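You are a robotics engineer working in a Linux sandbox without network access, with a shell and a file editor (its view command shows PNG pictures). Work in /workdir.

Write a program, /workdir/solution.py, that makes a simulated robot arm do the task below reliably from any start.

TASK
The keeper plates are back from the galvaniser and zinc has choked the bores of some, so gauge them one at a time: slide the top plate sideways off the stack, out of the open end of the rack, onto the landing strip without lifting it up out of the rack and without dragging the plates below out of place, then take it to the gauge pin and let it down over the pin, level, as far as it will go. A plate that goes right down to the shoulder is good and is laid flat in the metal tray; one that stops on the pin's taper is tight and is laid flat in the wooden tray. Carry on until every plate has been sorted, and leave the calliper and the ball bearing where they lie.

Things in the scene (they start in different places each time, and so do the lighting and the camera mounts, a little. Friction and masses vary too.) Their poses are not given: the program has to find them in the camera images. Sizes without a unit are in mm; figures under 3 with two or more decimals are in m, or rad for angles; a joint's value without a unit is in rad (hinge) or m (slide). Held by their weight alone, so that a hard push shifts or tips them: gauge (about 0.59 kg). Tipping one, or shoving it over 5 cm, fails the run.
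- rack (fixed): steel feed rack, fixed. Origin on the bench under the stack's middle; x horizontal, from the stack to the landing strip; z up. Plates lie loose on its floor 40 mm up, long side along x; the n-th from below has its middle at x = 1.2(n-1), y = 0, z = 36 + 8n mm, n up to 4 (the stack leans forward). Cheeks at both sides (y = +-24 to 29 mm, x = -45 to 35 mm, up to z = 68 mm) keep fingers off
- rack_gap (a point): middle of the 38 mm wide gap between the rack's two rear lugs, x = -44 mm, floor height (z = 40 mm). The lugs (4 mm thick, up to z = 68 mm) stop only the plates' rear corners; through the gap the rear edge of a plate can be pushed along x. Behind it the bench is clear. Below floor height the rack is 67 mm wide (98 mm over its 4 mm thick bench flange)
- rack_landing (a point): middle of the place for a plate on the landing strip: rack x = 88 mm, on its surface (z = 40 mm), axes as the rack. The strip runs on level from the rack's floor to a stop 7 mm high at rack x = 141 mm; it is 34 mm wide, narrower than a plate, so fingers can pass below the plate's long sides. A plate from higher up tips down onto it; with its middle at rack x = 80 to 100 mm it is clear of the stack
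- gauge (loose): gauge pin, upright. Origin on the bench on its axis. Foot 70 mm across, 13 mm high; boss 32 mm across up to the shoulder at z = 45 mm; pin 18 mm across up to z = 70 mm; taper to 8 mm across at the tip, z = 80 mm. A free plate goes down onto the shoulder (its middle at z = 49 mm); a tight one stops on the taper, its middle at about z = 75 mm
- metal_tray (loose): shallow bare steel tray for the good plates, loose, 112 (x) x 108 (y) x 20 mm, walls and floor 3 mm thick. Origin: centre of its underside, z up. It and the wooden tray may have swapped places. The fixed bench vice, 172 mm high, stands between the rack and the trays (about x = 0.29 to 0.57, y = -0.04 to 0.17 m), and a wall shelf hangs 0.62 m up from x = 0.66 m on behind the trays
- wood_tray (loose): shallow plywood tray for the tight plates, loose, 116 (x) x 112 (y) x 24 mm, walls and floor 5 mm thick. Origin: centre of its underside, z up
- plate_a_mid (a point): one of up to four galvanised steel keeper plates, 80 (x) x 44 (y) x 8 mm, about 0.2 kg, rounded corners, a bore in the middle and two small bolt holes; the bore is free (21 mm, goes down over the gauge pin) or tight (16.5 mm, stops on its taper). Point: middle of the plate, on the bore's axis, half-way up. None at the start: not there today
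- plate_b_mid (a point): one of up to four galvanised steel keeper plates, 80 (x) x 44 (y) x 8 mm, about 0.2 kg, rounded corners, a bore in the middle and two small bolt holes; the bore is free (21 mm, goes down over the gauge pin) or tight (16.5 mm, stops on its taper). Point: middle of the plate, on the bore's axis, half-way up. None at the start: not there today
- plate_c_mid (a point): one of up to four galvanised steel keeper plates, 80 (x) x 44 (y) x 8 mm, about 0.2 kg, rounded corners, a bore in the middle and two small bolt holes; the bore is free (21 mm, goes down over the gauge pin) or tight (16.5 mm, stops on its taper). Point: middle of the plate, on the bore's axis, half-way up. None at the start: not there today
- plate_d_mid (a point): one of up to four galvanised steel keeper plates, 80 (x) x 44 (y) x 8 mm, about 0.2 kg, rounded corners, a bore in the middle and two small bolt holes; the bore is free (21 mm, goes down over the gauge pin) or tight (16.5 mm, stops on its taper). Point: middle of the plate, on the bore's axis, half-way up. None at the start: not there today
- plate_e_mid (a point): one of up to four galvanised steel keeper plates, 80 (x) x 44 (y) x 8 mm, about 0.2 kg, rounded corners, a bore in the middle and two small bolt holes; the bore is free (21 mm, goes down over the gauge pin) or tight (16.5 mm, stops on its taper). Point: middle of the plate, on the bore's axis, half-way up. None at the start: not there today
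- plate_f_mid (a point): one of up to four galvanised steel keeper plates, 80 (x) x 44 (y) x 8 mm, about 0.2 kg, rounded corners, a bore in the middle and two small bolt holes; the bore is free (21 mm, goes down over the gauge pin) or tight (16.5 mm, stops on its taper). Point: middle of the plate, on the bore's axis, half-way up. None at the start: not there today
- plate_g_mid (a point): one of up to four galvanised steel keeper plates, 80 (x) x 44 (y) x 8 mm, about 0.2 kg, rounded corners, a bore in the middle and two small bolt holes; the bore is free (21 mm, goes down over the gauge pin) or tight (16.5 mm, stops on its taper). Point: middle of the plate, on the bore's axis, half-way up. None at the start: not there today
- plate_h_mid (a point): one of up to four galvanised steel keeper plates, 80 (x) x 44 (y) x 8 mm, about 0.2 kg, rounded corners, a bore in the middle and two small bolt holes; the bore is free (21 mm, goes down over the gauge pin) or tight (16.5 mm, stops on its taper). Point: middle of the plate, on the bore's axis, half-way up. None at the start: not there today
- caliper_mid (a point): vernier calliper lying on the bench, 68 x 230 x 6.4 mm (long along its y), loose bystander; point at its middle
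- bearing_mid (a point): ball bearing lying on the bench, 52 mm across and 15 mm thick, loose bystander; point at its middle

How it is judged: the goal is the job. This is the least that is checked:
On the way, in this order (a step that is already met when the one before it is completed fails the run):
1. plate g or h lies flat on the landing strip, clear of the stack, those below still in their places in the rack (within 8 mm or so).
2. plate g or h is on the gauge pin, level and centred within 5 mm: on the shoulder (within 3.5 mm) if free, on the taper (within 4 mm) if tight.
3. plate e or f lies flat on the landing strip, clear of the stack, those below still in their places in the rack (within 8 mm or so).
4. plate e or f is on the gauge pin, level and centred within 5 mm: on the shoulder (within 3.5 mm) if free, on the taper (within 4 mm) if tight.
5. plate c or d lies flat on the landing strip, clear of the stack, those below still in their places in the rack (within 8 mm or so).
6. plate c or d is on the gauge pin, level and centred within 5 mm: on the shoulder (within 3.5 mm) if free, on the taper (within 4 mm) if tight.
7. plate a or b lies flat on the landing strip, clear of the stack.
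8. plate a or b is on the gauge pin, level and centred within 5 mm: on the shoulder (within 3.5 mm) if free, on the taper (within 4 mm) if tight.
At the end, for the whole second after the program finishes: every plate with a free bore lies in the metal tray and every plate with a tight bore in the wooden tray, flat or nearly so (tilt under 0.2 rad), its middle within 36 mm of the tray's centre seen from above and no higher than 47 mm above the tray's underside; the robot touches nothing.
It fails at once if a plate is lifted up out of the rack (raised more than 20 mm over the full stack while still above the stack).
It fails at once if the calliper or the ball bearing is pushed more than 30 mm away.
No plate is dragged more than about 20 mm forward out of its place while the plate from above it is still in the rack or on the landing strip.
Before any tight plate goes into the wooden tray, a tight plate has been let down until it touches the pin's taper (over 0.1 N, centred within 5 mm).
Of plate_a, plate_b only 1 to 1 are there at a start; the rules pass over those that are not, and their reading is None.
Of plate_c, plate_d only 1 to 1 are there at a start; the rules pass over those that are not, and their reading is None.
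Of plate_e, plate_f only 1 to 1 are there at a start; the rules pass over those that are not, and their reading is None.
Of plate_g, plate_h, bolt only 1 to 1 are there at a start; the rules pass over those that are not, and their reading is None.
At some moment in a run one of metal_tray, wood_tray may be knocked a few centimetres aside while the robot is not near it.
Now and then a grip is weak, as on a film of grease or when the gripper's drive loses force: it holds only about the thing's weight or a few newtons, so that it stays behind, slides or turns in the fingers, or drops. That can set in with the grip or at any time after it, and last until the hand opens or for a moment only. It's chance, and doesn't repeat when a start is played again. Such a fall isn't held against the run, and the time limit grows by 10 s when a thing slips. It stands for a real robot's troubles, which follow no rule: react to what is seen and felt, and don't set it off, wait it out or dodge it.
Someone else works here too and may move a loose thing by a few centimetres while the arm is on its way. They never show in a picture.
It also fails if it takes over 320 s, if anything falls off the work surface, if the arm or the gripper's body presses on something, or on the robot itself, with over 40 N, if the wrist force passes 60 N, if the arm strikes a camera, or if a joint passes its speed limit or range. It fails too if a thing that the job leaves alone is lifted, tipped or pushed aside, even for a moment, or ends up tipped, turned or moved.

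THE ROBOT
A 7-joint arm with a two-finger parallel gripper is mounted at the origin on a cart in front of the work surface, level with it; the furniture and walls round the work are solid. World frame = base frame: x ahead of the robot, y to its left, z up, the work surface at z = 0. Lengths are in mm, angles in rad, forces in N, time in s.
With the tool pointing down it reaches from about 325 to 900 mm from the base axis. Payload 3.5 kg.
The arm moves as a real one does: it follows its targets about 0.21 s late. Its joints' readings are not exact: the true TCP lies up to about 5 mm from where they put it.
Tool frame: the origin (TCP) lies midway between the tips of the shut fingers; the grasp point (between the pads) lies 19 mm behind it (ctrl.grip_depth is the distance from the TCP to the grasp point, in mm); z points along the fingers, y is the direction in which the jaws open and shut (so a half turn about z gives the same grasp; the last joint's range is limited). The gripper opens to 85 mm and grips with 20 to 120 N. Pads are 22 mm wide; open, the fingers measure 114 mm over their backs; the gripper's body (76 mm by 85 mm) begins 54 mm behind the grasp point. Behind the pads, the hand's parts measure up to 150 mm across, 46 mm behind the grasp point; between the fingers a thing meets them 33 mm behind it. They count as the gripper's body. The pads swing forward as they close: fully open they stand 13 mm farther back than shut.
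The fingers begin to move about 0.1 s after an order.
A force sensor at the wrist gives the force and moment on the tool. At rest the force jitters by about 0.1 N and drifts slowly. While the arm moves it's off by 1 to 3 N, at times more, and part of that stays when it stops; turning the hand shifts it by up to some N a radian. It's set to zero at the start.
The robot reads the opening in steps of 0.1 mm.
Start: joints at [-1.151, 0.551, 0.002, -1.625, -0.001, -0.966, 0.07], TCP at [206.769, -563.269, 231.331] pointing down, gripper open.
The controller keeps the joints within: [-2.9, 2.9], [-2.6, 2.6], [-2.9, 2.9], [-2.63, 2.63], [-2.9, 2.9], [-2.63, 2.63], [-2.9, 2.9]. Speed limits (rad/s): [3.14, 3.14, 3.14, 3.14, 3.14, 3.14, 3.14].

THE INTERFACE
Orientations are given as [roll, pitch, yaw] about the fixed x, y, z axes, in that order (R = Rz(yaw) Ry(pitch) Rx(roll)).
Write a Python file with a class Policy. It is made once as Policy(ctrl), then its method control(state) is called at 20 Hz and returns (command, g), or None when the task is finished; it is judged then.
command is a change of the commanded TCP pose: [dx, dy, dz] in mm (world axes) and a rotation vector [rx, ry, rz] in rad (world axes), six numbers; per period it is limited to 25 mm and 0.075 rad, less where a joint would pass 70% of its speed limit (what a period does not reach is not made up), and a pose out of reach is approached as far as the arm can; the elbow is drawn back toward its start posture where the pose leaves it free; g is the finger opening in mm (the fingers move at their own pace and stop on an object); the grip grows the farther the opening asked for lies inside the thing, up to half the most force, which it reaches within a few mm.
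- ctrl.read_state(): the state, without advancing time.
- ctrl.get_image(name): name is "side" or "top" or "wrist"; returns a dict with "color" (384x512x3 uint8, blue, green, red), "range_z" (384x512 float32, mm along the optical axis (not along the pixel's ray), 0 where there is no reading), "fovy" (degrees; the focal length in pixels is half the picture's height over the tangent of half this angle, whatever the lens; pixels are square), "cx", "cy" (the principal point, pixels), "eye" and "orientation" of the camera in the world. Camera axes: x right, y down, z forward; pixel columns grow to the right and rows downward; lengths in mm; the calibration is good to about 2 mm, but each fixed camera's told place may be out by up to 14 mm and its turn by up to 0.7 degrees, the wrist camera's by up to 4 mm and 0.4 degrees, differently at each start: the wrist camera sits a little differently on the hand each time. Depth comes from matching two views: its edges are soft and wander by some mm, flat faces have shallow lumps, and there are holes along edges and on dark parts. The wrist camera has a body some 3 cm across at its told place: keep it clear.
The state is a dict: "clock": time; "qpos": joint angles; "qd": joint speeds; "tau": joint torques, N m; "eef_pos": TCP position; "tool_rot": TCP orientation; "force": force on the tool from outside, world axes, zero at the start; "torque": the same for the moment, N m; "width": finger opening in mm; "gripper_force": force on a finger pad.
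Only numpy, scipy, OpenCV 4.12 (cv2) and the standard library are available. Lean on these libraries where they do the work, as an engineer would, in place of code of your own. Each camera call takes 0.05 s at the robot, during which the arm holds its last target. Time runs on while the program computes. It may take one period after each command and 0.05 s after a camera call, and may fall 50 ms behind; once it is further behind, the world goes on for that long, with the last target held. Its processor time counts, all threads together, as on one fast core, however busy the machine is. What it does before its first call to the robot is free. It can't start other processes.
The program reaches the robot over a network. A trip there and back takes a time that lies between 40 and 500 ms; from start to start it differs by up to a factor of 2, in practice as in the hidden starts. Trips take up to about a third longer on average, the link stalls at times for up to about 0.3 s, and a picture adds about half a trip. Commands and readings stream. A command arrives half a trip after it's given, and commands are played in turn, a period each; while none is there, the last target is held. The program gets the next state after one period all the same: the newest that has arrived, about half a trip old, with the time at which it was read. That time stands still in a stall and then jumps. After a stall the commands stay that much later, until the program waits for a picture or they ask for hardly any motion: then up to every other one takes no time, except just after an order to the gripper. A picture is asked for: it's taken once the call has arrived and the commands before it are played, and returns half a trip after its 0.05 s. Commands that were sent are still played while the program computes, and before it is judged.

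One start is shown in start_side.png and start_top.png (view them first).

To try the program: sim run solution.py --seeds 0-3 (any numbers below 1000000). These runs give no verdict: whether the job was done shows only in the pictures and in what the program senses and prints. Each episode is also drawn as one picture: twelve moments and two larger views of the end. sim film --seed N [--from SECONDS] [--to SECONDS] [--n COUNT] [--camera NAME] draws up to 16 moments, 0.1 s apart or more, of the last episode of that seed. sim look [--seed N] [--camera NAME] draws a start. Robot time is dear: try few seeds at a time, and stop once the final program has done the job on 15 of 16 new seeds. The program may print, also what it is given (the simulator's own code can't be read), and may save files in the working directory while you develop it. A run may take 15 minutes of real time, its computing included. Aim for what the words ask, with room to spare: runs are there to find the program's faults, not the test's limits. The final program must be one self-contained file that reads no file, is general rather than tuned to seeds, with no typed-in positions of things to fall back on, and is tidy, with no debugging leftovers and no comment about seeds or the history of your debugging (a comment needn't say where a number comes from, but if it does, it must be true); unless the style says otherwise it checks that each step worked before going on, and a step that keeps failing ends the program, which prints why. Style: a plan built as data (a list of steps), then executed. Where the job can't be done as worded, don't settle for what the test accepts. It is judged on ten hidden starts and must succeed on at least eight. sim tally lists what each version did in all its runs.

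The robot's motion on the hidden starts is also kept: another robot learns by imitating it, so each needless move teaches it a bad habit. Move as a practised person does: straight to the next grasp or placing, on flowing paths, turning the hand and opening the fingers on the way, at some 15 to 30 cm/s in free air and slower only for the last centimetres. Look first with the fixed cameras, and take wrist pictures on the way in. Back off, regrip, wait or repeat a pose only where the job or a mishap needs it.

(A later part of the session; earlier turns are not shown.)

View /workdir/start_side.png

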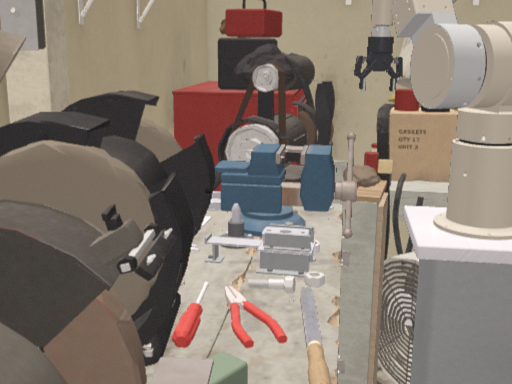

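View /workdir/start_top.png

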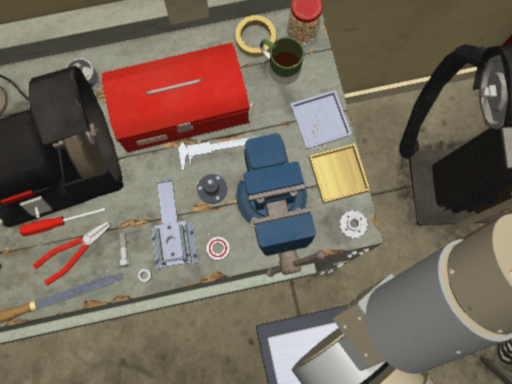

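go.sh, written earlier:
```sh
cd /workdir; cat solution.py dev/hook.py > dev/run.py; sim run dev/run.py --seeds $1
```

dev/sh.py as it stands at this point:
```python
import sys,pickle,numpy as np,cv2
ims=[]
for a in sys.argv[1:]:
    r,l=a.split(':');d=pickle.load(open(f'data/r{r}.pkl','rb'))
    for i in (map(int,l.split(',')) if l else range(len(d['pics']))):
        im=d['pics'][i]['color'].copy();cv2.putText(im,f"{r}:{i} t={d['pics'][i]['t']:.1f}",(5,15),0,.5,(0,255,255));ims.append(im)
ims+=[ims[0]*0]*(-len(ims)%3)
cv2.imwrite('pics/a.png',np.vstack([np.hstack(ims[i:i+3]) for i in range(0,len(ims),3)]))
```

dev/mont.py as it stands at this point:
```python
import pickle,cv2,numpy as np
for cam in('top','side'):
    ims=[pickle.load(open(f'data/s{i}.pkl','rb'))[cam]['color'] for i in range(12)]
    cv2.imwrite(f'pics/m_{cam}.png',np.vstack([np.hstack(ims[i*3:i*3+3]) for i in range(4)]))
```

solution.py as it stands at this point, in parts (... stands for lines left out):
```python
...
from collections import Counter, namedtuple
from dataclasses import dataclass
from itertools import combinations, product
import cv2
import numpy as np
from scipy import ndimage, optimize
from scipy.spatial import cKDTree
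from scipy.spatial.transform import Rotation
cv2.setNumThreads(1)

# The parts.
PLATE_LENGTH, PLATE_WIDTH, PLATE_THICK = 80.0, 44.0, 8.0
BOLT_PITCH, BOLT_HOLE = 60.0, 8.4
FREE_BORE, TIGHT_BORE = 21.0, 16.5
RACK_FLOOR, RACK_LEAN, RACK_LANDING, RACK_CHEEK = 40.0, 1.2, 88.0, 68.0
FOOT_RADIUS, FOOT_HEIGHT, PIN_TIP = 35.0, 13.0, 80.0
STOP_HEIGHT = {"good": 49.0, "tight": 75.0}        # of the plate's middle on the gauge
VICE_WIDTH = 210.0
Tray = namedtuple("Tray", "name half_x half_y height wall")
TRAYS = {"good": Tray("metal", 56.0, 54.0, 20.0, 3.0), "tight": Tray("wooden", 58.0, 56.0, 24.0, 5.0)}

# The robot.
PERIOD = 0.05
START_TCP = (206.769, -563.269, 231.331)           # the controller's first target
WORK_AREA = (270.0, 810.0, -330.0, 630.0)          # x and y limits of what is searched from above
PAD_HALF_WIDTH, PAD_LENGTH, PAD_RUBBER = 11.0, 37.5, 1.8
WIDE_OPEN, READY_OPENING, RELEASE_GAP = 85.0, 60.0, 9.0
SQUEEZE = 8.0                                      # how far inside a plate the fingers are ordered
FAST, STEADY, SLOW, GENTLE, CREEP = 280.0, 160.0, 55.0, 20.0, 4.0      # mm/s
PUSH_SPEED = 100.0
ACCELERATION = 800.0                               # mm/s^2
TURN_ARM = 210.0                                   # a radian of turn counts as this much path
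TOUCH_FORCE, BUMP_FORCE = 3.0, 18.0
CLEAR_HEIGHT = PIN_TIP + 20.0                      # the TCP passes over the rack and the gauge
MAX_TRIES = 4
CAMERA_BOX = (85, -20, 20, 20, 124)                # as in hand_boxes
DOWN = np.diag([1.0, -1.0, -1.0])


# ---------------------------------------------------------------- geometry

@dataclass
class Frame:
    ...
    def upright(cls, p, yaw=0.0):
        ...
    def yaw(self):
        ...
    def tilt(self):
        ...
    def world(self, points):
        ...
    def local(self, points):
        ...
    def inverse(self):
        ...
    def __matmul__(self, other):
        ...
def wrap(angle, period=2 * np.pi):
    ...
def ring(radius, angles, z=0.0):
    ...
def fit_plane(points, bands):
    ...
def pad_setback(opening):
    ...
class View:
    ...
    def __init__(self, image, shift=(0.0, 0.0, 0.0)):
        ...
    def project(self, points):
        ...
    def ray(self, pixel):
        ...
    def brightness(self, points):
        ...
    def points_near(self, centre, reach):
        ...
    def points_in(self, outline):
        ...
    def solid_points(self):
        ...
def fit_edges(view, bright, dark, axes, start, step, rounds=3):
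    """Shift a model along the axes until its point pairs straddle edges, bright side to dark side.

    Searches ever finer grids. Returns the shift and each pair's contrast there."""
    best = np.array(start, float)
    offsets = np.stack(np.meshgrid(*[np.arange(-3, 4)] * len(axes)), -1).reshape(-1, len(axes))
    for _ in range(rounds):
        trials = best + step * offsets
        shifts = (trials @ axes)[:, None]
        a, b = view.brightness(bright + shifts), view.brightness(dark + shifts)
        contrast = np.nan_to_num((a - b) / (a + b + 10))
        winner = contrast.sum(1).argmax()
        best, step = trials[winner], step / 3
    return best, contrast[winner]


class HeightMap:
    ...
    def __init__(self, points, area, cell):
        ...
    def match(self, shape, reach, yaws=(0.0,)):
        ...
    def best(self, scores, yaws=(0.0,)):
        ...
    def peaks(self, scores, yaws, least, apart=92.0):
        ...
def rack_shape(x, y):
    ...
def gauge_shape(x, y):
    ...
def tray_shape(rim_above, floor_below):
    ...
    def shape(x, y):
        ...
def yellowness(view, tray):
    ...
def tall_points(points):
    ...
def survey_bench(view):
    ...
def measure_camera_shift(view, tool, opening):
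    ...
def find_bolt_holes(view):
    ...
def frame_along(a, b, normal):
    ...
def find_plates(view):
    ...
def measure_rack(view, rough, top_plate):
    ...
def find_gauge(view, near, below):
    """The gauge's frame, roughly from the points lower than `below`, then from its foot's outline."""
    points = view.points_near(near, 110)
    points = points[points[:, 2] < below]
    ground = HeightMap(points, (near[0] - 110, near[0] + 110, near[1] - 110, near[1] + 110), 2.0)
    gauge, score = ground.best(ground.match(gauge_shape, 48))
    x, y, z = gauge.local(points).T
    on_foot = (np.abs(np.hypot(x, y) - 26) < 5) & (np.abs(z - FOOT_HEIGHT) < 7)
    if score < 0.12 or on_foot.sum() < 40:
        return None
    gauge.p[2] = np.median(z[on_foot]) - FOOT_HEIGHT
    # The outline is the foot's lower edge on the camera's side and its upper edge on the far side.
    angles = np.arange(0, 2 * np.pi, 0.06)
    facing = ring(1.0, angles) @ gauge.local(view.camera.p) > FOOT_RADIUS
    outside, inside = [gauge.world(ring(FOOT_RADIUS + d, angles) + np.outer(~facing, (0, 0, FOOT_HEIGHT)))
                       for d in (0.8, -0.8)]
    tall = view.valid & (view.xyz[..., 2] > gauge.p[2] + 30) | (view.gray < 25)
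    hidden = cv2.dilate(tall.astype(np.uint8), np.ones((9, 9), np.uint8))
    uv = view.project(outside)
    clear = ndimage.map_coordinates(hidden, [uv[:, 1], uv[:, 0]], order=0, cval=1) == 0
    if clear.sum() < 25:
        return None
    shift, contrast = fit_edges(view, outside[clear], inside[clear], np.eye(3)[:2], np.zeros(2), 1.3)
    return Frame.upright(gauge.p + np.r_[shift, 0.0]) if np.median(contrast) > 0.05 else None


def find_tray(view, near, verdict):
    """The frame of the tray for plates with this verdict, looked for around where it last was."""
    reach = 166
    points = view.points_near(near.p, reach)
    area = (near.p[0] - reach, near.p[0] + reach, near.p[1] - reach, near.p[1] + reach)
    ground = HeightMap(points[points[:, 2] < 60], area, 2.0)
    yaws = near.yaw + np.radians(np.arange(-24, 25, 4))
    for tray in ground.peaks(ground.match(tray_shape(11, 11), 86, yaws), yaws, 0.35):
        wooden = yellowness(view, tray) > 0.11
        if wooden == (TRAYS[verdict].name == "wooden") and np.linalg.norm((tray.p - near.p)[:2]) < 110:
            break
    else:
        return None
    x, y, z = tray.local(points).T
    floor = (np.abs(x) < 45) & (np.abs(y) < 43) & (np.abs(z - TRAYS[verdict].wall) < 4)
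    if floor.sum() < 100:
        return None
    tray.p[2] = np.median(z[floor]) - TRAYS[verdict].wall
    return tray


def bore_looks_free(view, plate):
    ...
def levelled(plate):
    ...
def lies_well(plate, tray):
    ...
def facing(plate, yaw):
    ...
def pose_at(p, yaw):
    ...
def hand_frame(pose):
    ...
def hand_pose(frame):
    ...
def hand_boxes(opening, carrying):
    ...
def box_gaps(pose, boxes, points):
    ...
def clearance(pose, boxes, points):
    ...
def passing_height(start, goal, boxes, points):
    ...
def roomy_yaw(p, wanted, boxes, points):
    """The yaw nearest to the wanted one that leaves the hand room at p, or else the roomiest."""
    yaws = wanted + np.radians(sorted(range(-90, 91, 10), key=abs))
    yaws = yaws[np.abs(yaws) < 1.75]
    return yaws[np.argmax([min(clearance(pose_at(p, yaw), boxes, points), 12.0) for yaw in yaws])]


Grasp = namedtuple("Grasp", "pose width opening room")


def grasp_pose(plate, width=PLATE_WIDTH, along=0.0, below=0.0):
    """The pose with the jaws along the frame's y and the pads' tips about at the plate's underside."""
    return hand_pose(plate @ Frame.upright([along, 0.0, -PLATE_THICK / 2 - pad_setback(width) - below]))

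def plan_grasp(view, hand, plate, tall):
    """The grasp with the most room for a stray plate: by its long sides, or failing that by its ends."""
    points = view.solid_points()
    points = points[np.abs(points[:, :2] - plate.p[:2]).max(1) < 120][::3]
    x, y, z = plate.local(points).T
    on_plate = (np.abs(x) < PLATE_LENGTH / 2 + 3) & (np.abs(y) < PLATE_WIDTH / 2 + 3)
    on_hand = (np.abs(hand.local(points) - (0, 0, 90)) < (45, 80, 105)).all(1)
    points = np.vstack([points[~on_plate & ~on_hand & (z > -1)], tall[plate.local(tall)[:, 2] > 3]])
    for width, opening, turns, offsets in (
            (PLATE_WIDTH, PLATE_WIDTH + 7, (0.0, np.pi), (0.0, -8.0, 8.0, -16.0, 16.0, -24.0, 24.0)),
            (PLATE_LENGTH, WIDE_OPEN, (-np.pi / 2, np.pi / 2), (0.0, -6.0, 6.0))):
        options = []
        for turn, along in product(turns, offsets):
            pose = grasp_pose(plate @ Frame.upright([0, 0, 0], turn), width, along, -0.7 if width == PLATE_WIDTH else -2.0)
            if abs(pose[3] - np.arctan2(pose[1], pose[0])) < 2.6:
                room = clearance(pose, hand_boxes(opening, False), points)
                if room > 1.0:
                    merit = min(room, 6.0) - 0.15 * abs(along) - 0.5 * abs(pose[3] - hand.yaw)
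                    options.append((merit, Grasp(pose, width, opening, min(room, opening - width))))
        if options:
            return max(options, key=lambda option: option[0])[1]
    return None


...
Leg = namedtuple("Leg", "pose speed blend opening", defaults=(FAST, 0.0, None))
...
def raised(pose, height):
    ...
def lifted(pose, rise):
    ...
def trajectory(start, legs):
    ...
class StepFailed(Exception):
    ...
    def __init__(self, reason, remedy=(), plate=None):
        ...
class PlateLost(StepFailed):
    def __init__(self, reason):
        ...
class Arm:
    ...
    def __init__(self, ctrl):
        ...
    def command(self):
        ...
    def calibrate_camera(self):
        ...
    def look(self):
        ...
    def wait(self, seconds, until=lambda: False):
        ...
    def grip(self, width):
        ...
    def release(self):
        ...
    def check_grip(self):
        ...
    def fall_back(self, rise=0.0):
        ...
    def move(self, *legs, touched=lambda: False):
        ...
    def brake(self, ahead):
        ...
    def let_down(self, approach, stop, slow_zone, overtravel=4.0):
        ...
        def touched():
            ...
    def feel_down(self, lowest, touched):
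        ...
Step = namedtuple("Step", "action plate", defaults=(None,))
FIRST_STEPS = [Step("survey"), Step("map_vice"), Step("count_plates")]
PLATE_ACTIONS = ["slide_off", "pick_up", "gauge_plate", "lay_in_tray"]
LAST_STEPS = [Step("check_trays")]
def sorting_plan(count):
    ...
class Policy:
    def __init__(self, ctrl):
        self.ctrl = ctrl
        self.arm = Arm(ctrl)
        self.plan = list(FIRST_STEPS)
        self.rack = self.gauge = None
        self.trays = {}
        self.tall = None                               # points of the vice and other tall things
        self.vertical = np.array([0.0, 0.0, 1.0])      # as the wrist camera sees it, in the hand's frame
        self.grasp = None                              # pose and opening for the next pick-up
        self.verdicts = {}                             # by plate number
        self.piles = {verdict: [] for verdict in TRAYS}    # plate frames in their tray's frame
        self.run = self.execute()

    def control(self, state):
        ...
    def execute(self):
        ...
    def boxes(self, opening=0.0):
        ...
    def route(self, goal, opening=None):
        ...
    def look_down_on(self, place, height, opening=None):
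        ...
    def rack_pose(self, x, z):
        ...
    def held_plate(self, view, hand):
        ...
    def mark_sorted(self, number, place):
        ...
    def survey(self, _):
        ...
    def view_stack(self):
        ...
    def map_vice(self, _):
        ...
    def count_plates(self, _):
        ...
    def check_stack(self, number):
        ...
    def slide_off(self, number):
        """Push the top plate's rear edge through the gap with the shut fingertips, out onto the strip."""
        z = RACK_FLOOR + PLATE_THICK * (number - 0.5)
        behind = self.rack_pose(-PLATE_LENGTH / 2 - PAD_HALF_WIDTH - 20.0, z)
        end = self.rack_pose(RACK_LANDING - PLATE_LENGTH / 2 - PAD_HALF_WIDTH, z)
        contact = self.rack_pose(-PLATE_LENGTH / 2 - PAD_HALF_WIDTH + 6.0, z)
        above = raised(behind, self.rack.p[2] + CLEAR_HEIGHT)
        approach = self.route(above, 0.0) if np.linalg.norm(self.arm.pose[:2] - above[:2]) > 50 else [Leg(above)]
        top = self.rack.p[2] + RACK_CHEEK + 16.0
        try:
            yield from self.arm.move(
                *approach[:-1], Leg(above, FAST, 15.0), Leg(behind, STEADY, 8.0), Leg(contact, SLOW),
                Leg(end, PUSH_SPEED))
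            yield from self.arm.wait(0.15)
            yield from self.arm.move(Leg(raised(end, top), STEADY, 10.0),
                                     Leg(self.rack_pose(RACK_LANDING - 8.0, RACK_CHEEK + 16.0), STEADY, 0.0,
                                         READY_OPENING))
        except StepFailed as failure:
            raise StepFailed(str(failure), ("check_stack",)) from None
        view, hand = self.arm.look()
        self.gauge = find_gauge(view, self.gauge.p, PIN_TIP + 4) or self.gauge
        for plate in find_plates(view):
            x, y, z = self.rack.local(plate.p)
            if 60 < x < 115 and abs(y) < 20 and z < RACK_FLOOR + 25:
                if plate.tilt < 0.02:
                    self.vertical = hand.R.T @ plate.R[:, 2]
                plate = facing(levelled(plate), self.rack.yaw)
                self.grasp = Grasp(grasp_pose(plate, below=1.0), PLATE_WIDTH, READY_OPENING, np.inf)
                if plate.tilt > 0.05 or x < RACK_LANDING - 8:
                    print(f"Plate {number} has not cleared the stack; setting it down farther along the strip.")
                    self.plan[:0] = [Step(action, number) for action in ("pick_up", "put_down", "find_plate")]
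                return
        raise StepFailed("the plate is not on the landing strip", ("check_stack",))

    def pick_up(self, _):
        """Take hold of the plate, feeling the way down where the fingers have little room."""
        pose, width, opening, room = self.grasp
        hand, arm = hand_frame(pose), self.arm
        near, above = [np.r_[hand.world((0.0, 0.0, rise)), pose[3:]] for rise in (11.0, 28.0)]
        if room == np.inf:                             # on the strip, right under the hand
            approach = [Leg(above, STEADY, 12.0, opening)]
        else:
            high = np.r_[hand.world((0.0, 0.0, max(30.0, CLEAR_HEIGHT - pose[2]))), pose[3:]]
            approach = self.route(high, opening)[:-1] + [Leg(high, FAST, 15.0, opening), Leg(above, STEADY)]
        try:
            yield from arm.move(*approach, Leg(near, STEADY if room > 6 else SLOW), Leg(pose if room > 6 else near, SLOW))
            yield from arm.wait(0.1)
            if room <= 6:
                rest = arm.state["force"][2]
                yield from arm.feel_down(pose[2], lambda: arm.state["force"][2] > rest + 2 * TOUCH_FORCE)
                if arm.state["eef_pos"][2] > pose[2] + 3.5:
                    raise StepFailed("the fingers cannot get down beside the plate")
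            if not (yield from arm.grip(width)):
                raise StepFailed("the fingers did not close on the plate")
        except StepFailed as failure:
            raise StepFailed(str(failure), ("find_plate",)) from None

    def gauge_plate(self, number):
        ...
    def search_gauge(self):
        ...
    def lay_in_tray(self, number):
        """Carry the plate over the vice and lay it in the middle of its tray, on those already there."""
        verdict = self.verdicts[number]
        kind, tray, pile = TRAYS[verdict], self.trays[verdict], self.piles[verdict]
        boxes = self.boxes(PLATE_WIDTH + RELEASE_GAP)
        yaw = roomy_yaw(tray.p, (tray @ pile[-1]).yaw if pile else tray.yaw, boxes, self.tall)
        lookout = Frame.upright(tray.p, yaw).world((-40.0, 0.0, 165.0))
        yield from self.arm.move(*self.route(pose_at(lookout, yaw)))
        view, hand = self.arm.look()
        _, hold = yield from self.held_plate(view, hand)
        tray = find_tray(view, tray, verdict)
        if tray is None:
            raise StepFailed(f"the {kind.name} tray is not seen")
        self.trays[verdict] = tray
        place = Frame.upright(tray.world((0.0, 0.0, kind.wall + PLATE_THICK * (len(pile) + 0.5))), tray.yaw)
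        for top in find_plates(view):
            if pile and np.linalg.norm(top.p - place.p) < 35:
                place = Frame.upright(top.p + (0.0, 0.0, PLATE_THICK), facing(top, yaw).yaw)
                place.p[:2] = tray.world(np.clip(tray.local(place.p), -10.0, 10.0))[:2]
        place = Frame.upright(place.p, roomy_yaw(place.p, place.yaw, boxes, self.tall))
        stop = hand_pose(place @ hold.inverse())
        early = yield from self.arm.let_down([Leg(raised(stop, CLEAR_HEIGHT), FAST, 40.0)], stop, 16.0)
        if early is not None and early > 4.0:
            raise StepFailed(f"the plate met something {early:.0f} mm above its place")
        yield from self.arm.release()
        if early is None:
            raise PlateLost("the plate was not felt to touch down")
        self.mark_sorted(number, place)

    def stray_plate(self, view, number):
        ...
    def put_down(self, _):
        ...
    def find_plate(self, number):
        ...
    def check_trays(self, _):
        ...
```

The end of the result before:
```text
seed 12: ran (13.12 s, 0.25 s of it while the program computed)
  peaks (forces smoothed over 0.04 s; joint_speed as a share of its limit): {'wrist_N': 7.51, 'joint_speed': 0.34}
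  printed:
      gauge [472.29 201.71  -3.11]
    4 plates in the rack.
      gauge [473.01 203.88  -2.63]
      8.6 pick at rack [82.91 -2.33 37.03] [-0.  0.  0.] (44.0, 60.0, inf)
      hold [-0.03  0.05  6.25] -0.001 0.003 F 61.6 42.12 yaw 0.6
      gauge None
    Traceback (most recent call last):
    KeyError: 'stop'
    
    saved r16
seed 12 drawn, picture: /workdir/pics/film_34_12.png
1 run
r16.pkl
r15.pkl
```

```bash
cd /workdir; python3 dev/sh.py 16:2,4,5; sed -e 's/^    if score < 0.12 or/    print("   rough",gauge.p,round(score,2),on_foot.sum())\n&/' -e 's/^    if clear.sum() < 25/    print("   clear",clear.sum())\n&/' -e 's/^    return Frame.upright(gauge.p + np.r_/    print("   fine",shift,np.percentile(contrast,[25,50,75]))\n&/' solution.py > dev/sdbg.py
python3 - <<'E'
import pickle,sys;sys.path.insert(0,'dev')
from sdbg import *
np.set_printoptions(precision=2,suppress=True,linewidth=200)
for r,near,idx in ((16,(473,204),(4,5)),(15,(440,220),(4,5)),(6,(467,206),(5,)),(4,(434,229),(5,)),(5,(521,218),(5,)),(7,(517,204),(5,)),(2,(499,205),(4,)),(3,(443,207),(4,))):
    d=pickle.load(open(f'data/r{r}.pkl','rb'))
    for i in idx: print(r,i);g=find_gauge(View(d['pics'][i],d['shift']),np.array([*near,0.]),84)
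E
```

View /workdir/pics/a.png

```text
16 4
   rough [473. 202.   0.] 0.83 2010
   clear 40
   fine [0.   1.88] [0.22 0.25 0.29]
16 5
   rough [471. 204.   0.] 0.35 947
   clear 26
   fine [ 0.43 -1.01] [0.2  0.27 0.39]
15 4
   rough [450. 216.   0.] 0.82 1810
   clear 89
   fine [1.59 0.29] [0.06 0.15 0.26]
15 5
   rough [450. 214.   0.] 0.4 1113
   clear 66
   fine [0.14 2.02] [0.12 0.19 0.33]
6 5
   rough [469. 206.   0.] 0.34 995
   clear 59
   fine [-1.59  0.87] [0.11 0.37 0.4 ]
4 5
   rough [432. 227.   0.] 0.37 1026
   clear 28
   fine [1.44 1.88] [0.24 0.28 0.29]
5 5
   rough [521. 218.   0.] 0.38 1141
   clear 36
   fine [-0.29 -0.14] [0.19 0.24 0.29]
7 5
   rough [519. 202.   0.] 0.47 1215
   clear 61
   fine [-2.6   2.46] [0.15 0.23 0.43]
2 4
   rough [499. 203.   0.] 0.38 1147
   clear 63
   fine [-0.14  2.31] [0.17 0.26 0.45]
3 4
   rough [441. 203.   0.] 0.43 980
   clear 29
   fine [1.01 3.18] [0.25 0.27 0.29]
```

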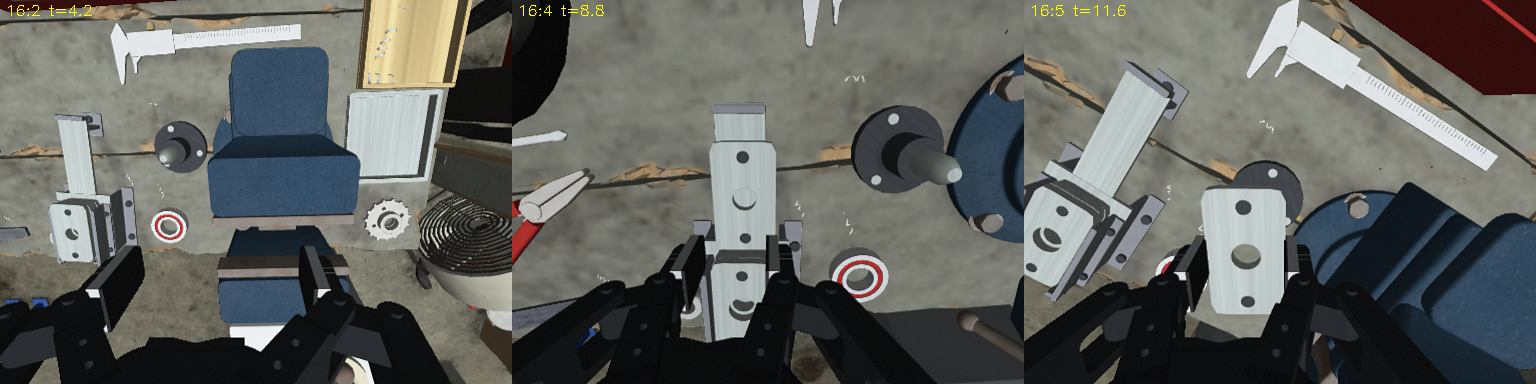

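```bash
cd /workdir; sed -i 's/ | (view.gray < 25)$//' solution.py; sed -e 's/contrast = np.nan_to_num((a - b) \/ (a + b + 10))/contrast = np.nan_to_num((a - b) \/ (a + b + K[0]))/' -e 's/^    if clear.sum() < 25/    K[1]=clear.sum()\n&/' solution.py > dev/sdbg.py; echo "K=[10,0]" >> dev/sdbg.py
python3 - <<'E'
import pickle,sys;sys.path.insert(0,'dev')
from sdbg import *
np.set_printoptions(precision=2,suppress=True,linewidth=200)
sift=cv2.SIFT_create(contrastThreshold=.01)
def feats(v,c):
    k,ds=sift.detectAndCompute(v.gray.astype(np.uint8),None)
    uv=np.array([p.pt for p in k]);d=v.depth[uv[:,1].round().astype(int),uv[:,0].round().astype(int)]
    P=np.array([v.camera.p+z*v.ray(p) for p,z in zip(uv,d)]);m=(d>0)&(abs(P[:,2])<8)&(np.linalg.norm(P[:,:2]-c,axis=1)<110)
    return P[m],ds[m]
for r,near,(a,b) in ((16,(473,204),(4,5)),(15,(450,216),(4,5)),(6,(467,206),(4,5)),(4,(434,229),(4,5)),(5,(521,218),(4,5)),(7,(517,204),(4,5)),(2,(499,205),(3,4)),(3,(443,207),(3,4))):
    d=pickle.load(open(f'data/r{r}.pkl','rb'));A,B=[View(d['pics'][i],d['shift']) for i in (a,b)];FA,FB=feats(A,near),feats(B,near)
    D=np.array([FB[0][m.trainIdx]-FA[0][m.queryIdx] for m in cv2.BFMatcher(crossCheck=True).match(FA[1],FB[1])]);D=np.median(D[np.linalg.norm(D,axis=1)<4],0)
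    o=[]
    for K[0] in (10,150):
        ga=find_gauge(A,np.array([*near,0.]),84);na=K[1];gb=find_gauge(B,np.array([*near,0.]),84);o+=[ga.p,gb.p-ga.p-D]
    print(r,na,K[1],*o)
E
```

```text
16 86 55 [471.7  201.71  -2.67] [-0.29  0.36  0.  ] [471.84 201.86  -2.67] [-0.29  0.36  0.  ]
15 89 66 [451.59 216.29  -0.8 ] [0.09 0.75 0.29] [451.73 216.29  -0.8 ] [0.09 0.75 0.29]
6 82 59 [468.57 206.56  -0.84] [-0.29  0.25  0.38] [468.71 206.56  -0.84] [-0.43  0.4   0.38]
4 85 61 [432.43 227.84  -1.49] [-0.01  0.94  0.23] [432.58 227.99  -1.49] [-0.01  0.8   0.23]
5 95 63 [521.   217.59  -2.21] [-0.02  0.29  0.08] [521.   217.73  -2.21] [-0.02  0.15  0.08]
7 91 71 [517.14 203.42   0.62] [-0.68  0.7  -0.25] [517.14 203.57   0.62] [-0.53  0.55 -0.25]
2 90 63 [499.29 205.43  -1.68] [ 0.24  0.63 -0.35] [499.29 205.58  -1.68] [ 0.24  0.34 -0.35]
3 83 59 [440.57 205.14  -0.64] [-0.21  1.09 -0.21] [440.57 205.29  -0.64] [-0.07  0.94 -0.21]
```

```bash
cd /workdir; python3 - <<'E'
import pickle,sys;sys.path.insert(0,'dev')
from solution import *
np.set_printoptions(precision=1,suppress=True,linewidth=220)
ims=[]
for r,near,i in ((16,(473,204),4),(3,(443,207),3),(11,(539,212),6),(3,(443,207),4),(5,(521,218),4),(4,(434,229),5)):
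    d=pickle.load(open(f'data/r{r}.pkl','rb'));v=View(d['pics'][i],d['shift']);g=find_gauge(v,np.array([*near,0.]),84)
    c=v.project(g.world((0,0,25))).astype(int);k=4
    im=cv2.resize((255*(v.color[max(c[1]-65,0):max(c[1]-65,0)+130,c[0]-70:c[0]+70]/255.)**.6).astype(np.uint8),None,fx=k,fy=k,interpolation=cv2.INTER_CUBIC)
    for rad,z in((35,0),(35,13),(16,45),(4,80)):
        for p in v.project(g.world(ring(rad,np.arange(0,6.28,.2),z))): cv2.circle(im,tuple(((p-[c[0]-70,max(c[1]-65,0)]+.5)*k-.5).round().astype(int)),1,(0,0,255) if z else (0,255,0),-1)
    ims.append(im)
cv2.imwrite('pics/a.png',np.vstack([np.hstack(ims[:3]),np.hstack(ims[3:])]))
E
```

View /workdir/pics/a.png

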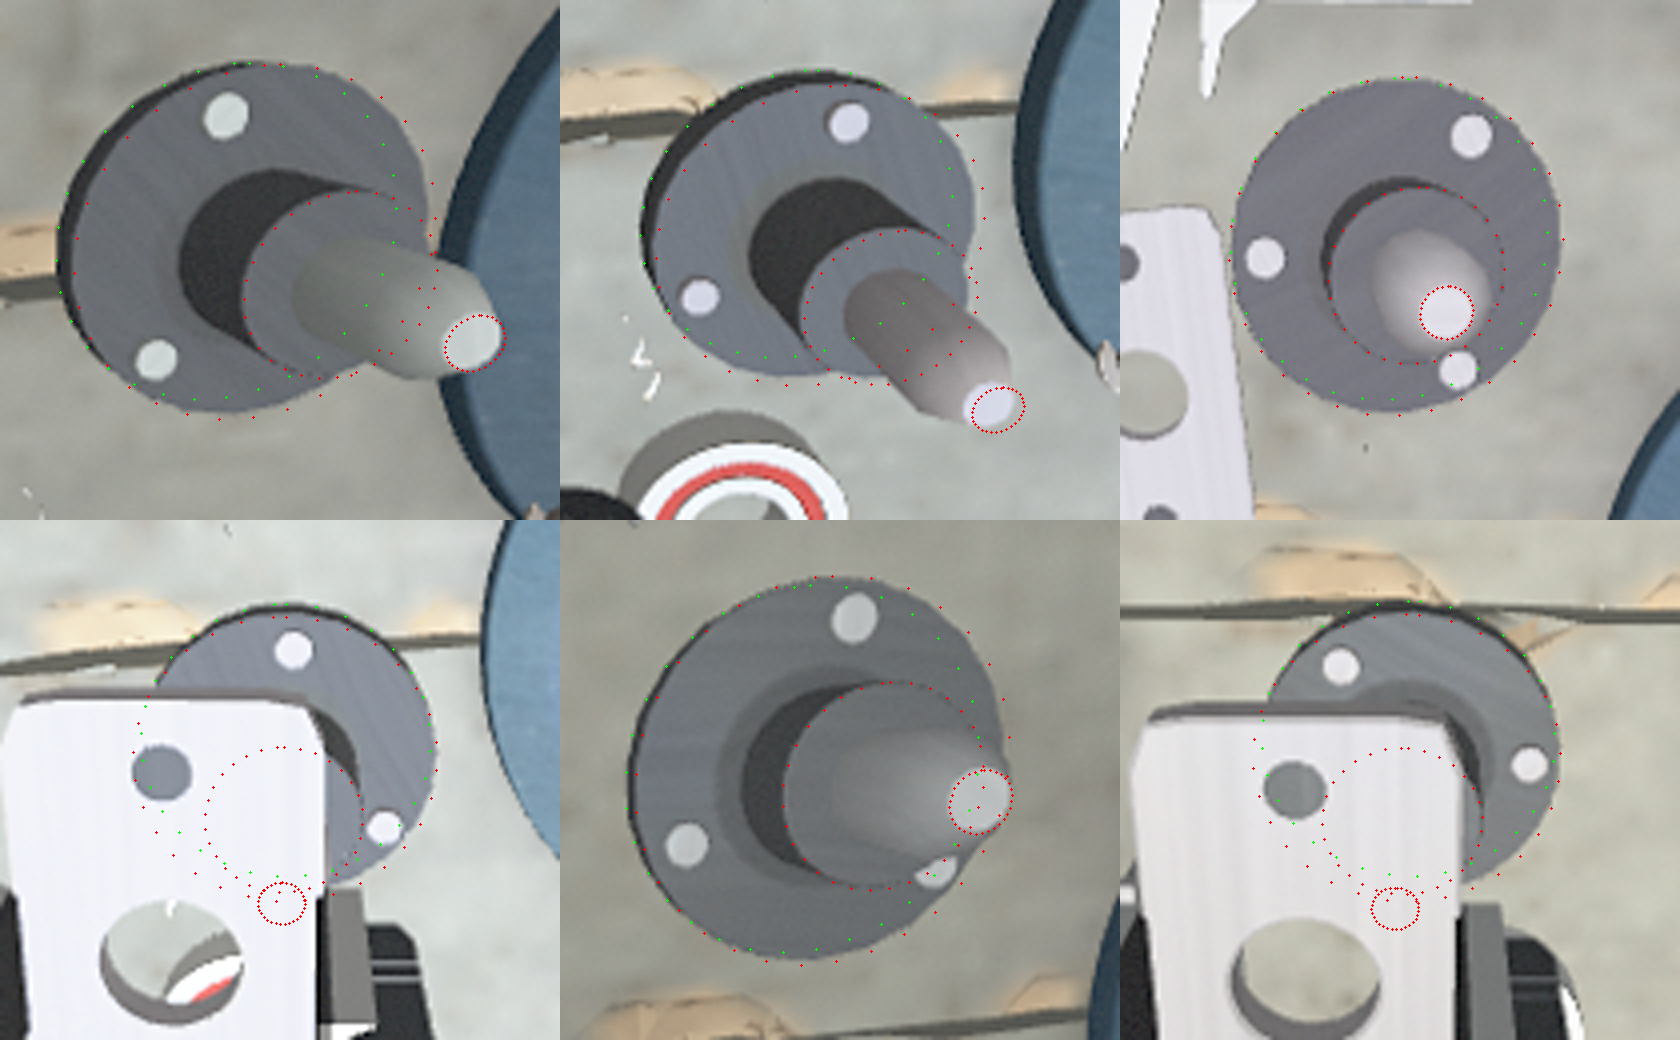

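```bash
cd /workdir; python3 - <<'E'
s=open('solution.py').read()
def R(a,b):
    global s
    assert s.count(a)==1,a
    s=s.replace(a,b)
R("FOOT_RADIUS, FOOT_HEIGHT, PIN_TIP = 35.0, 13.0, 80.0","FOOT_RADIUS, FOOT_RIM, FOOT_HEIGHT, PIN_TIP = 35.0, 10.0, 13.0, 80.0")
R("np.outer(~facing, (0, 0, FOOT_HEIGHT))","np.outer(~near_side, (0, 0, FOOT_RIM))")
R("    facing = ring(","    near_side = ring(")
open('solution.py','w').write(s)
E
python3 - <<'E'
import pickle,solution
from solution import *
np.set_printoptions(precision=2,suppress=True,linewidth=200)
sift=cv2.SIFT_create(contrastThreshold=.01)
def feats(v,c):
    k,ds=sift.detectAndCompute(v.gray.astype(np.uint8),None)
    uv=np.array([p.pt for p in k]);d=v.depth[uv[:,1].round().astype(int),uv[:,0].round().astype(int)]
    P=np.array([v.camera.p+z*v.ray(p) for p,z in zip(uv,d)]);m=(d>0)&(abs(P[:,2])<8)&(np.linalg.norm(P[:,:2]-c,axis=1)<110)
    return P[m],ds[m]
for r,near,(a,b) in ((16,(473,204),(4,5)),(15,(450,216),(4,5)),(6,(467,206),(4,5)),(4,(434,229),(4,5)),(5,(521,218),(4,5)),(7,(517,204),(4,5)),(2,(499,205),(3,4)),(3,(443,207),(3,4))):
    d=pickle.load(open(f'data/r{r}.pkl','rb'));A,B=[View(d['pics'][i],d['shift']) for i in (a,b)];FA,FB=feats(A,near),feats(B,near)
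    D=np.array([FB[0][m.trainIdx]-FA[0][m.queryIdx] for m in cv2.BFMatcher(crossCheck=True).match(FA[1],FB[1])]);D=np.median(D[np.linalg.norm(D,axis=1)<4],0)
    o=[]
    for solution.FOOT_RIM in (11,10,9):
        ga=find_gauge(A,np.array([*near,0.]),84);gb=find_gauge(B,np.array([*near,0.]),84);o+=[gb.p[:2],(gb.p-ga.p-D)[:2]]
    print(r,*o)
E
```

```text
16 [470.86 202.7 ] [-0.29  0.36] [470.86 202.7 ] [-0.29  0.51] [470.86 202.56] [-0.29  0.36]
15 [450.14 216.02] [0.09 0.75] [450.   215.88] [-0.05  0.75] [450.   215.73] [-0.05  0.6 ]
6 [467.41 206.87] [-0.29  0.25] [467.41 206.87] [-0.29  0.25] [467.41 206.87] [-0.29  0.4 ]
4 [432.14 228.44] [-0.01  0.8 ] [432.14 228.3 ] [-0.01  0.65] [432.  228.3] [-0.01  0.8 ]
5 [520.13 217.86] [-0.31  0.15] [520.13 217.86] [-0.31  0.15] [520.13 217.86] [-0.31  0.29]
7 [516.11 204.17] [-0.68  0.55] [516.11 204.17] [-0.68  0.7 ] [516.11 204.02] [-0.68  0.55]
2 [498.86 205.31] [0.1  0.63] [498.71 205.31] [-0.05  0.77] [498.71 205.31] [-0.05  0.92]
3 [440.42 205.6 ] [-0.07  0.94] [440.28 205.6 ] [-0.21  0.94] [440.28 205.46] [-0.07  0.94]
```

```bash
cd /workdir; python3 - <<'E'
s=open('solution.py').read()
def R(a,b):
    global s
    assert s.count(a)==1,a
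    s=s.replace(a,b)
def RB(a,b,new):
    global s
    i=s.index(a);j=s.index(b,i);s=s[:i]+new+s[j:]
R('''        wooden = yellowness(view, tray) > 0.11
        if wooden == (TRAYS[verdict].name == "wooden") and np.linalg.norm((tray.p - near.p)[:2]) < 110:
''','''        moved = np.linalg.norm((tray.p - near.p)[:2])
        right_colour = (yellowness(view, tray) > 0.08) == (TRAYS[verdict].name == "wooden")
        if moved < (110 if right_colour else 35):
''')
R("(-40.0, 0.0, 165.0)","(-45.0, 0.0, 130.0)")
R('''        tray = find_tray(view, tray, verdict)
        if tray is None:
''','''        tray = find_tray(view, tray, verdict)
        if tray is None:
            view, _ = yield from self.look_down_on(self.trays[verdict].p - (30.0, 0.0, 0.0), 205.0)
            tray = find_tray(view, self.trays[verdict], verdict)
        if tray is None:
''')
R('''        early = yield from self.arm.let_down([Leg(raised(stop, CLEAR_HEIGHT), FAST, 40.0)], stop, 16.0)
''','''        approach = [Leg(lifted(stop, 55.0), FAST, 25.0)]
        if np.linalg.norm(stop[:2] - self.arm.pose[:2]) > 60 or abs(stop[3] - self.arm.pose[3]) > 0.25:
            approach = self.route(lifted(stop, 55.0))          # the tray has moved
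        early = yield from self.arm.let_down(approach, stop, 18.0)
''')
R('"pose width opening room")','"pose width opening snug")')
RB("    for width, opening, turns, offsets in (","        if options:",'''    for width, opening, below, turns, offsets in STRAY_GRASPS:
        options = []
        for turn, along in product(turns, offsets):
            pose = grasp_pose(plate @ Frame.upright([0, 0, 0], turn), width, along, below)
            room = clearance(pose, hand_boxes(opening, False), points)
            if room > 1.0 and abs(pose[3] - np.arctan2(pose[1], pose[0])) < WRIST_TURN:
                merit = min(room, 6.0) - 0.15 * abs(along) - 0.5 * abs(pose[3] - hand.yaw)
                options.append((merit, Grasp(pose, width, opening, min(room, opening - width) < 6.0)))
''')
R('''opening snug")
''','''opening snug")
STRAY_GRASPS = [  # width gripped, opening, tips below the underside, turns of the hand, offsets along the plate
    (PLATE_WIDTH, PLATE_WIDTH + 7, -0.7, (0.0, np.pi), (0.0, -8.0, 8.0, -16.0, 16.0, -24.0, 24.0)),
    (PLATE_LENGTH, WIDE_OPEN, -2.0, (-np.pi / 2, np.pi / 2), (0.0, -6.0, 6.0))]
''')
R("MAX_TRIES = 4\n","WRIST_TURN = 2.6                                   # largest yaw of the hand relative to the arm's bearing\nMAX_TRIES = 4\n")
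R("READY_OPENING, np.inf)","READY_OPENING, False)")
RB("        pose, width, opening, room = self.grasp","                rest = arm",'''        pose, width, opening, snug = self.grasp
        hand, arm = hand_frame(pose), self.arm
        near, above, high = [np.r_[hand.world((0.0, 0.0, rise)), pose[3:]]
                             for rise in (11.0, 28.0, max(30.0, CLEAR_HEIGHT - pose[2]))]
        if arm.pose[2] < CLEAR_HEIGHT - 5:             # already low over the landing strip
            legs = [Leg(above, STEADY, 12.0, opening)]
        else:
            legs = self.route(high, opening)[:-1] + [Leg(high, FAST, 15.0, opening), Leg(above, STEADY)]
        legs += [Leg(near, SLOW)] if snug else [Leg(near, STEADY), Leg(pose, SLOW)]
        try:
            yield from arm.move(*legs)
            yield from arm.wait(0.1)
            if snug:
''')
R("# pose and opening for the next pick-up","# for the next pick-up")
R('''                    print(f"Plate {number} has not''','''                    print(f"Plate {number} has not''')
open('solution.py','w').write(s)
E
awk 'length>120{print FILENAME": "FNR}' solution.py
python3 - <<'E'
import pickle,glob,solution
from solution import *
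pk=HeightMap.peaks
def peaks(s,sc,yaws,least):
    a=sc.copy();r=pk(s,a,yaws,least);third=a.max()
    print([round(float(sc[:,round((f.p[0]-s.corner[0])/4),round((f.p[1]-s.corner[1])/4)].max()),2) for f in r],round(float(third),2),s.best(a,yaws)[0].p[:2],end=' | ');return r
HeightMap.peaks=peaks
for i in range(12): survey_bench(View(pickle.load(open(f'data/s{i}.pkl','rb'))['top']))
for f in glob.glob('data/r*.pkl'): survey_bench(View(pickle.load(open(f,'rb'))['pics'][0]))
E
echo; bash dev/go.sh 12-14 | grep -v -e hold -e bore
```

```text
[0.78, 0.55] 0.11 [ 458. -178.] | [0.85, 0.48] 0.18 [ 598. -162.] | [0.8, 0.62] 0.16 [ 478. -178.] | [0.78, 0.6] 0.12 [ 610. -190.] | [0.77, 0.62] 0.18 [ 598. -174.] | [0.76, 0.7] 0.18 [ 602. -182.] | [0.62, 0.57] 0.12 [366. -58.] | [0.65, 0.61] 0.11 [ 474. -186.] | [0.77, 0.65] 0.18 [ 462. -190.] | [0.71, 0.41] 0.2 [ 462. -174.] | [0.67, 0.42] 0.07 [ 606. -174.] | [0.66, 0.61] 0.18 [ 470. -186.] | [0.67, 0.42] 0.07 [ 606. -174.] | [0.77, 0.62] 0.18 [ 598. -174.] | [0.66, 0.61] 0.18 [ 470. -186.] | [0.78, 0.55] 0.11 [ 458. -178.] | [0.85, 0.48] 0.18 [ 598. -162.] | [0.65, 0.61] 0.11 [ 474. -186.] | [0.8, 0.62] 0.16 [ 478. -178.] | [0.71, 0.41] 0.2 [ 462. -174.] | [0.55, 0.5] 0.18 [ 486. -170.] | [0.77, 0.62] 0.18 [ 598. -174.] | [0.77, 0.65] 0.18 [ 462. -190.] | [0.62, 0.57] 0.12 [366. -58.] | [0.65, 0.61] 0.11 [ 474. -186.] | [0.62, 0.57] 0.12 [366. -58.] | [0.78, 0.6] 0.12 [ 610. -190.] | [0.76, 0.7] 0.18 [ 602. -182.] | [0.76, 0.7] 0.18 [ 602. -182.] | 
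seed 12: ran (66.53 s, 0.82 s of it while the program computed)
  peaks (forces smoothed over 0.04 s; joint_speed as a share of its limit): {'wrist_N': 12.58, 'joint_speed': 0.35}; upsets: ['metal_tray knocked at 18.7 s']
  printed:
      gauge [472.   203.3   -3.11]
    4 plates in the rack.
      gauge [471.86 201.73  -2.63]
      8.6 pick at rack [82.96 -2.19 37.  ] [-0.  0.  0.] (44.0, 60.0, False)
      gauge [470.84 202.72  -2.94]
      let_down -0.24 [ 1.34 -0.27  3.53]
    Plate 4 stops 74.8 mm up: tight.
      tray tight (array([596.  , -88.  ,  -3.31]), np.float64(0.0), array([-2.  , -6.  , -3.31]))
      let_down 1.29 [-1.78  1.13  4.57]
      gauge [470.7  201.59  -2.47]
      23.3 pick at rack [82.91 -1.19 37.07] [-0.  0.  0.] (44.0, 60.0, False)
      gauge [469.69 202.72  -3.01]
      let_down 0.29 [-1.43  0.27  3.84]
    Plate 3 stops 49.3 mm up: good.
      tray good (array([492.  , -72.  ,  -2.96]), np.float64(-0.07), array([18.  , -6.  , -2.96]))
      let_down 1.31 [-1.55  1.15  6.72]
      gauge [470.68 201.59  -2.49]
      38.6 pick at rack [82.79 -0.78 37.08] [0. 0. 0.] (44.0, 60.0, False)
      gauge [469.52 202.72  -3.  ]
      let_down -0.2 [ 1.31 -0.63  2.32]
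    Plate 2 stops 74.8 mm up: tight.
      tray tight (array([606.  , -88.  ,  -2.74]), np.float64(-0.07), array([10.  ,  0.  ,  0.56]))
      let_down 1.09 [-1.    0.73  2.99]
      gauge [469.23 201.73  -2.47]
      53.6 pick at rack [86.79 -1.47 37.04] [-0.  0.  0.] (44.0, 60.0, False)
      gauge [468.22 203.01  -2.94]
      let_down 0.21 [-2.39  0.32  6.34]
    Plate 1 stops 49.2 mm up: good.
      tray good (array([492.  , -72.  ,  -2.73]), np.float64(-0.07), array([0.  , 0.  , 0.22]))
      let_down 1.07 [-0.83  0.48  1.5 ]
      tray good (array([490.  , -72.  ,  -2.98]), np.float64(0.0), array([-2.  ,  0.  , -0.25]))
      in tray [ 2.81 -1.92 14.65] 0.009
      tray tight (array([604.  , -88.  ,  -3.12]), np.float64(0.0), array([-2.  ,  0.  , -0.38]))
      in tray [-0.91 -2.76 16.34] 0.006
    Sorted: 2 good, 2 tight.
    saved r17
seed 13: ran (70.87 s, 0.82 s of it while the program computed)
  peaks (forces smoothed over 0.04 s; joint_speed as a share of its limit): {'wrist_N': 15.91, 'joint_speed': 0.35}; upsets: ['gauge was moved 32 mm at 3.7 s', 'metal_tray knocked at 52.7 s']
  printed:
      gauge [426.56 190.    -2.05]
    4 plates in the rack.
      gauge [426.41 190.29  -0.95]
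      8.4 pick at rack [84.43 -0.89 36.07] [0.01 0.   0.  ] (44.0, 60.0, False)
      gauge [425.83 192.27  -1.95]
      let_down -0.12 [-0.03  0.32  4.22]
    Plate 4 stops 48.9 mm up: good.
      tray good (array([478.  , -74.  ,  -1.58]), np.float64(0.1), array([-16.  ,  -8.  ,  -1.58]))
      let_down -0.18 [0.12 0.58 2.8 ]
      gauge [425.83 189.98  -0.81]
      24.4 pick at rack [82.42 -0.68 36.18] [0.01 0.   0.  ] (44.0, 60.0, False)
      gauge [425.26 192.24  -1.89]
      let_down -0.2 [-0.54  0.26  7.37]
    Plate 3 stops 48.8 mm up: good.
      tray good (array([478.  , -74.  ,  -1.44]), np.float64(0.1), array([0.  , 0.  , 0.14]))
      let_down -0.44 [0.21 0.92 4.65]
      gauge [425.69 189.96  -0.78]
      40.7 pick at rack [82.5  -1.   36.17] [0.01 0.   0.  ] (44.0, 60.0, False)
      gauge [425.11 192.22  -1.84]
      let_down -0.21 [-0.16  0.26  7.11]
    Plate 2 stops 48.8 mm up: good.
      tray good (array([478. , -74. ,  -1.5]), np.float64(0.1), array([ 0.  ,  0.  , -0.06]))
      let_down -0.46 [0.41 0.91 3.71]
      gauge [425.4  189.93  -0.78]
      57.0 pick at rack [87.83 -0.69 36.21] [0.01 0.   0.  ] (44.0, 60.0, False)
      gauge [424.97 192.2   -1.84]
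      let_down -0.22 [-0.59  0.11  7.79]
    Plate 1 stops 48.8 mm up: good.
      tray good (array([478.  , -68.  ,  -1.57]), np.float64(0.03), array([ 0.  ,  6.  , -0.07]))
      let_down -0.39 [0.23 0.76 4.33]
      tray good (array([478.  , -68.  ,  -1.79]), np.float64(0.1), array([ 0.  ,  0.  , -0.22]))
      in tray [ 3.22 -7.7  30.84] 0.01
      tray tight (array([596.  , -86.  ,  -1.72]), np.float64(0.0), array([-18.  , -12.  ,  -1.72]))
    Sorted: 4 good, 0 tight.
    saved r19
seed 14: ran (67.18 s, 0.82 s of it while the program computed)
  peaks (forces smoothed over 0.04 s; joint_speed as a share of its limit): {'wrist_N': 43.8, 'joint_speed': 0.21}; upsets: ['wood_tray knocked at 51.1 s']
  printed:
      gauge [502.87 210.    -3.63]
    4 plates in the rack.
      gauge [502.43 208.43  -2.8 ]
      8.2 pick at rack [83.33 -1.73 36.78] [0.01 0.   0.  ] (44.0, 60.0, False)
      gauge [501.86 209.3   -3.23]
      let_down 5.71 [-4.53  1.88 26.77]
    12.1 s, gauge_plate (plate 4): the plate caught on the pin 54.7 mm up.
    12.3 s, gauge_plate (plate 4): the hand bumped into something.
      gauge None
      gauge [503.13 208.58  -3.27]
      let_down 0.21 [-1.42  0.23  5.47]
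    Plate 4 stops 49.2 mm up: good.
      tray good (array([466.  , -82.  ,  -2.83]), np.float64(-0.09), array([ -4.  , -20.  ,  -2.83]))
      let_down 0.25 [-0.28  1.76  5.93]
      gauge [502.7  208.29  -2.66]
      27.1 pick at rack [82.45 -0.85 36.84] [0. 0. 0.] (44.0, 60.0, False)
      gauge [501.83 209.16  -3.23]
      let_down 0.2 [-1.8   0.61  6.89]
    Plate 3 stops 49.2 mm up: good.
      tray good (array([466.  , -80.  ,  -2.75]), np.float64(-0.09), array([0.  , 2.  , 0.07]))
      let_down 1.32 [-1.02  0.81  3.28]
      gauge [502.68 208.14  -2.71]
      41.5 pick at rack [82.71 -1.25 36.88] [0. 0. 0.] (44.0, 60.0, False)
      gauge [501.81 209.16  -3.22]
      let_down -0.21 [ 1.4  -1.02  2.73]
    Plate 2 stops 74.8 mm up: tight.
      tray tight (array([610.  , -78.  ,  -3.41]), np.float64(0.0), array([ -4.  , -16.  ,  -3.41]))
      let_down 1.07 [-0.57  0.77  1.22]
      gauge [502.24 208.43  -2.69]
      55.6 pick at rack [86.66 -1.3  36.83] [-0.  0.  0.] (44.0, 60.0, False)
      gauge [501.38 209.3   -3.19]
      let_down -0.28 [ 1.09 -1.14  3.8 ]
    Plate 1 stops 74.7 mm up: tight.
      tray tight (array([602.  , -70.  ,  -2.47]), np.float64(0.0), array([-8.  ,  8.  ,  0.94]))
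      let_down 1.3 [-1.15  0.32  2.81]
      tray good (array([464.  , -80.  ,  -3.12]), np.float64(-0.09), array([-2.  ,  0.  , -0.37]))
      in tray [ 3.44 -3.82 14.54] 0.014
      tray tight (array([600.  , -70.  ,  -3.26]), np.float64(0.0), array([-2.  ,  0.  , -0.79]))
      in tray [ 2.06 -0.57 16.3 ] 0.012
    Sorted: 2 good, 2 tight.
    saved r18
seed 12 drawn, picture: /workdir/pics/film_37_12.png
seed 13 drawn, picture: /workdir/pics/film_37_13.png
seed 14 drawn, picture: /workdir/pics/film_37_14.png
3 run
```

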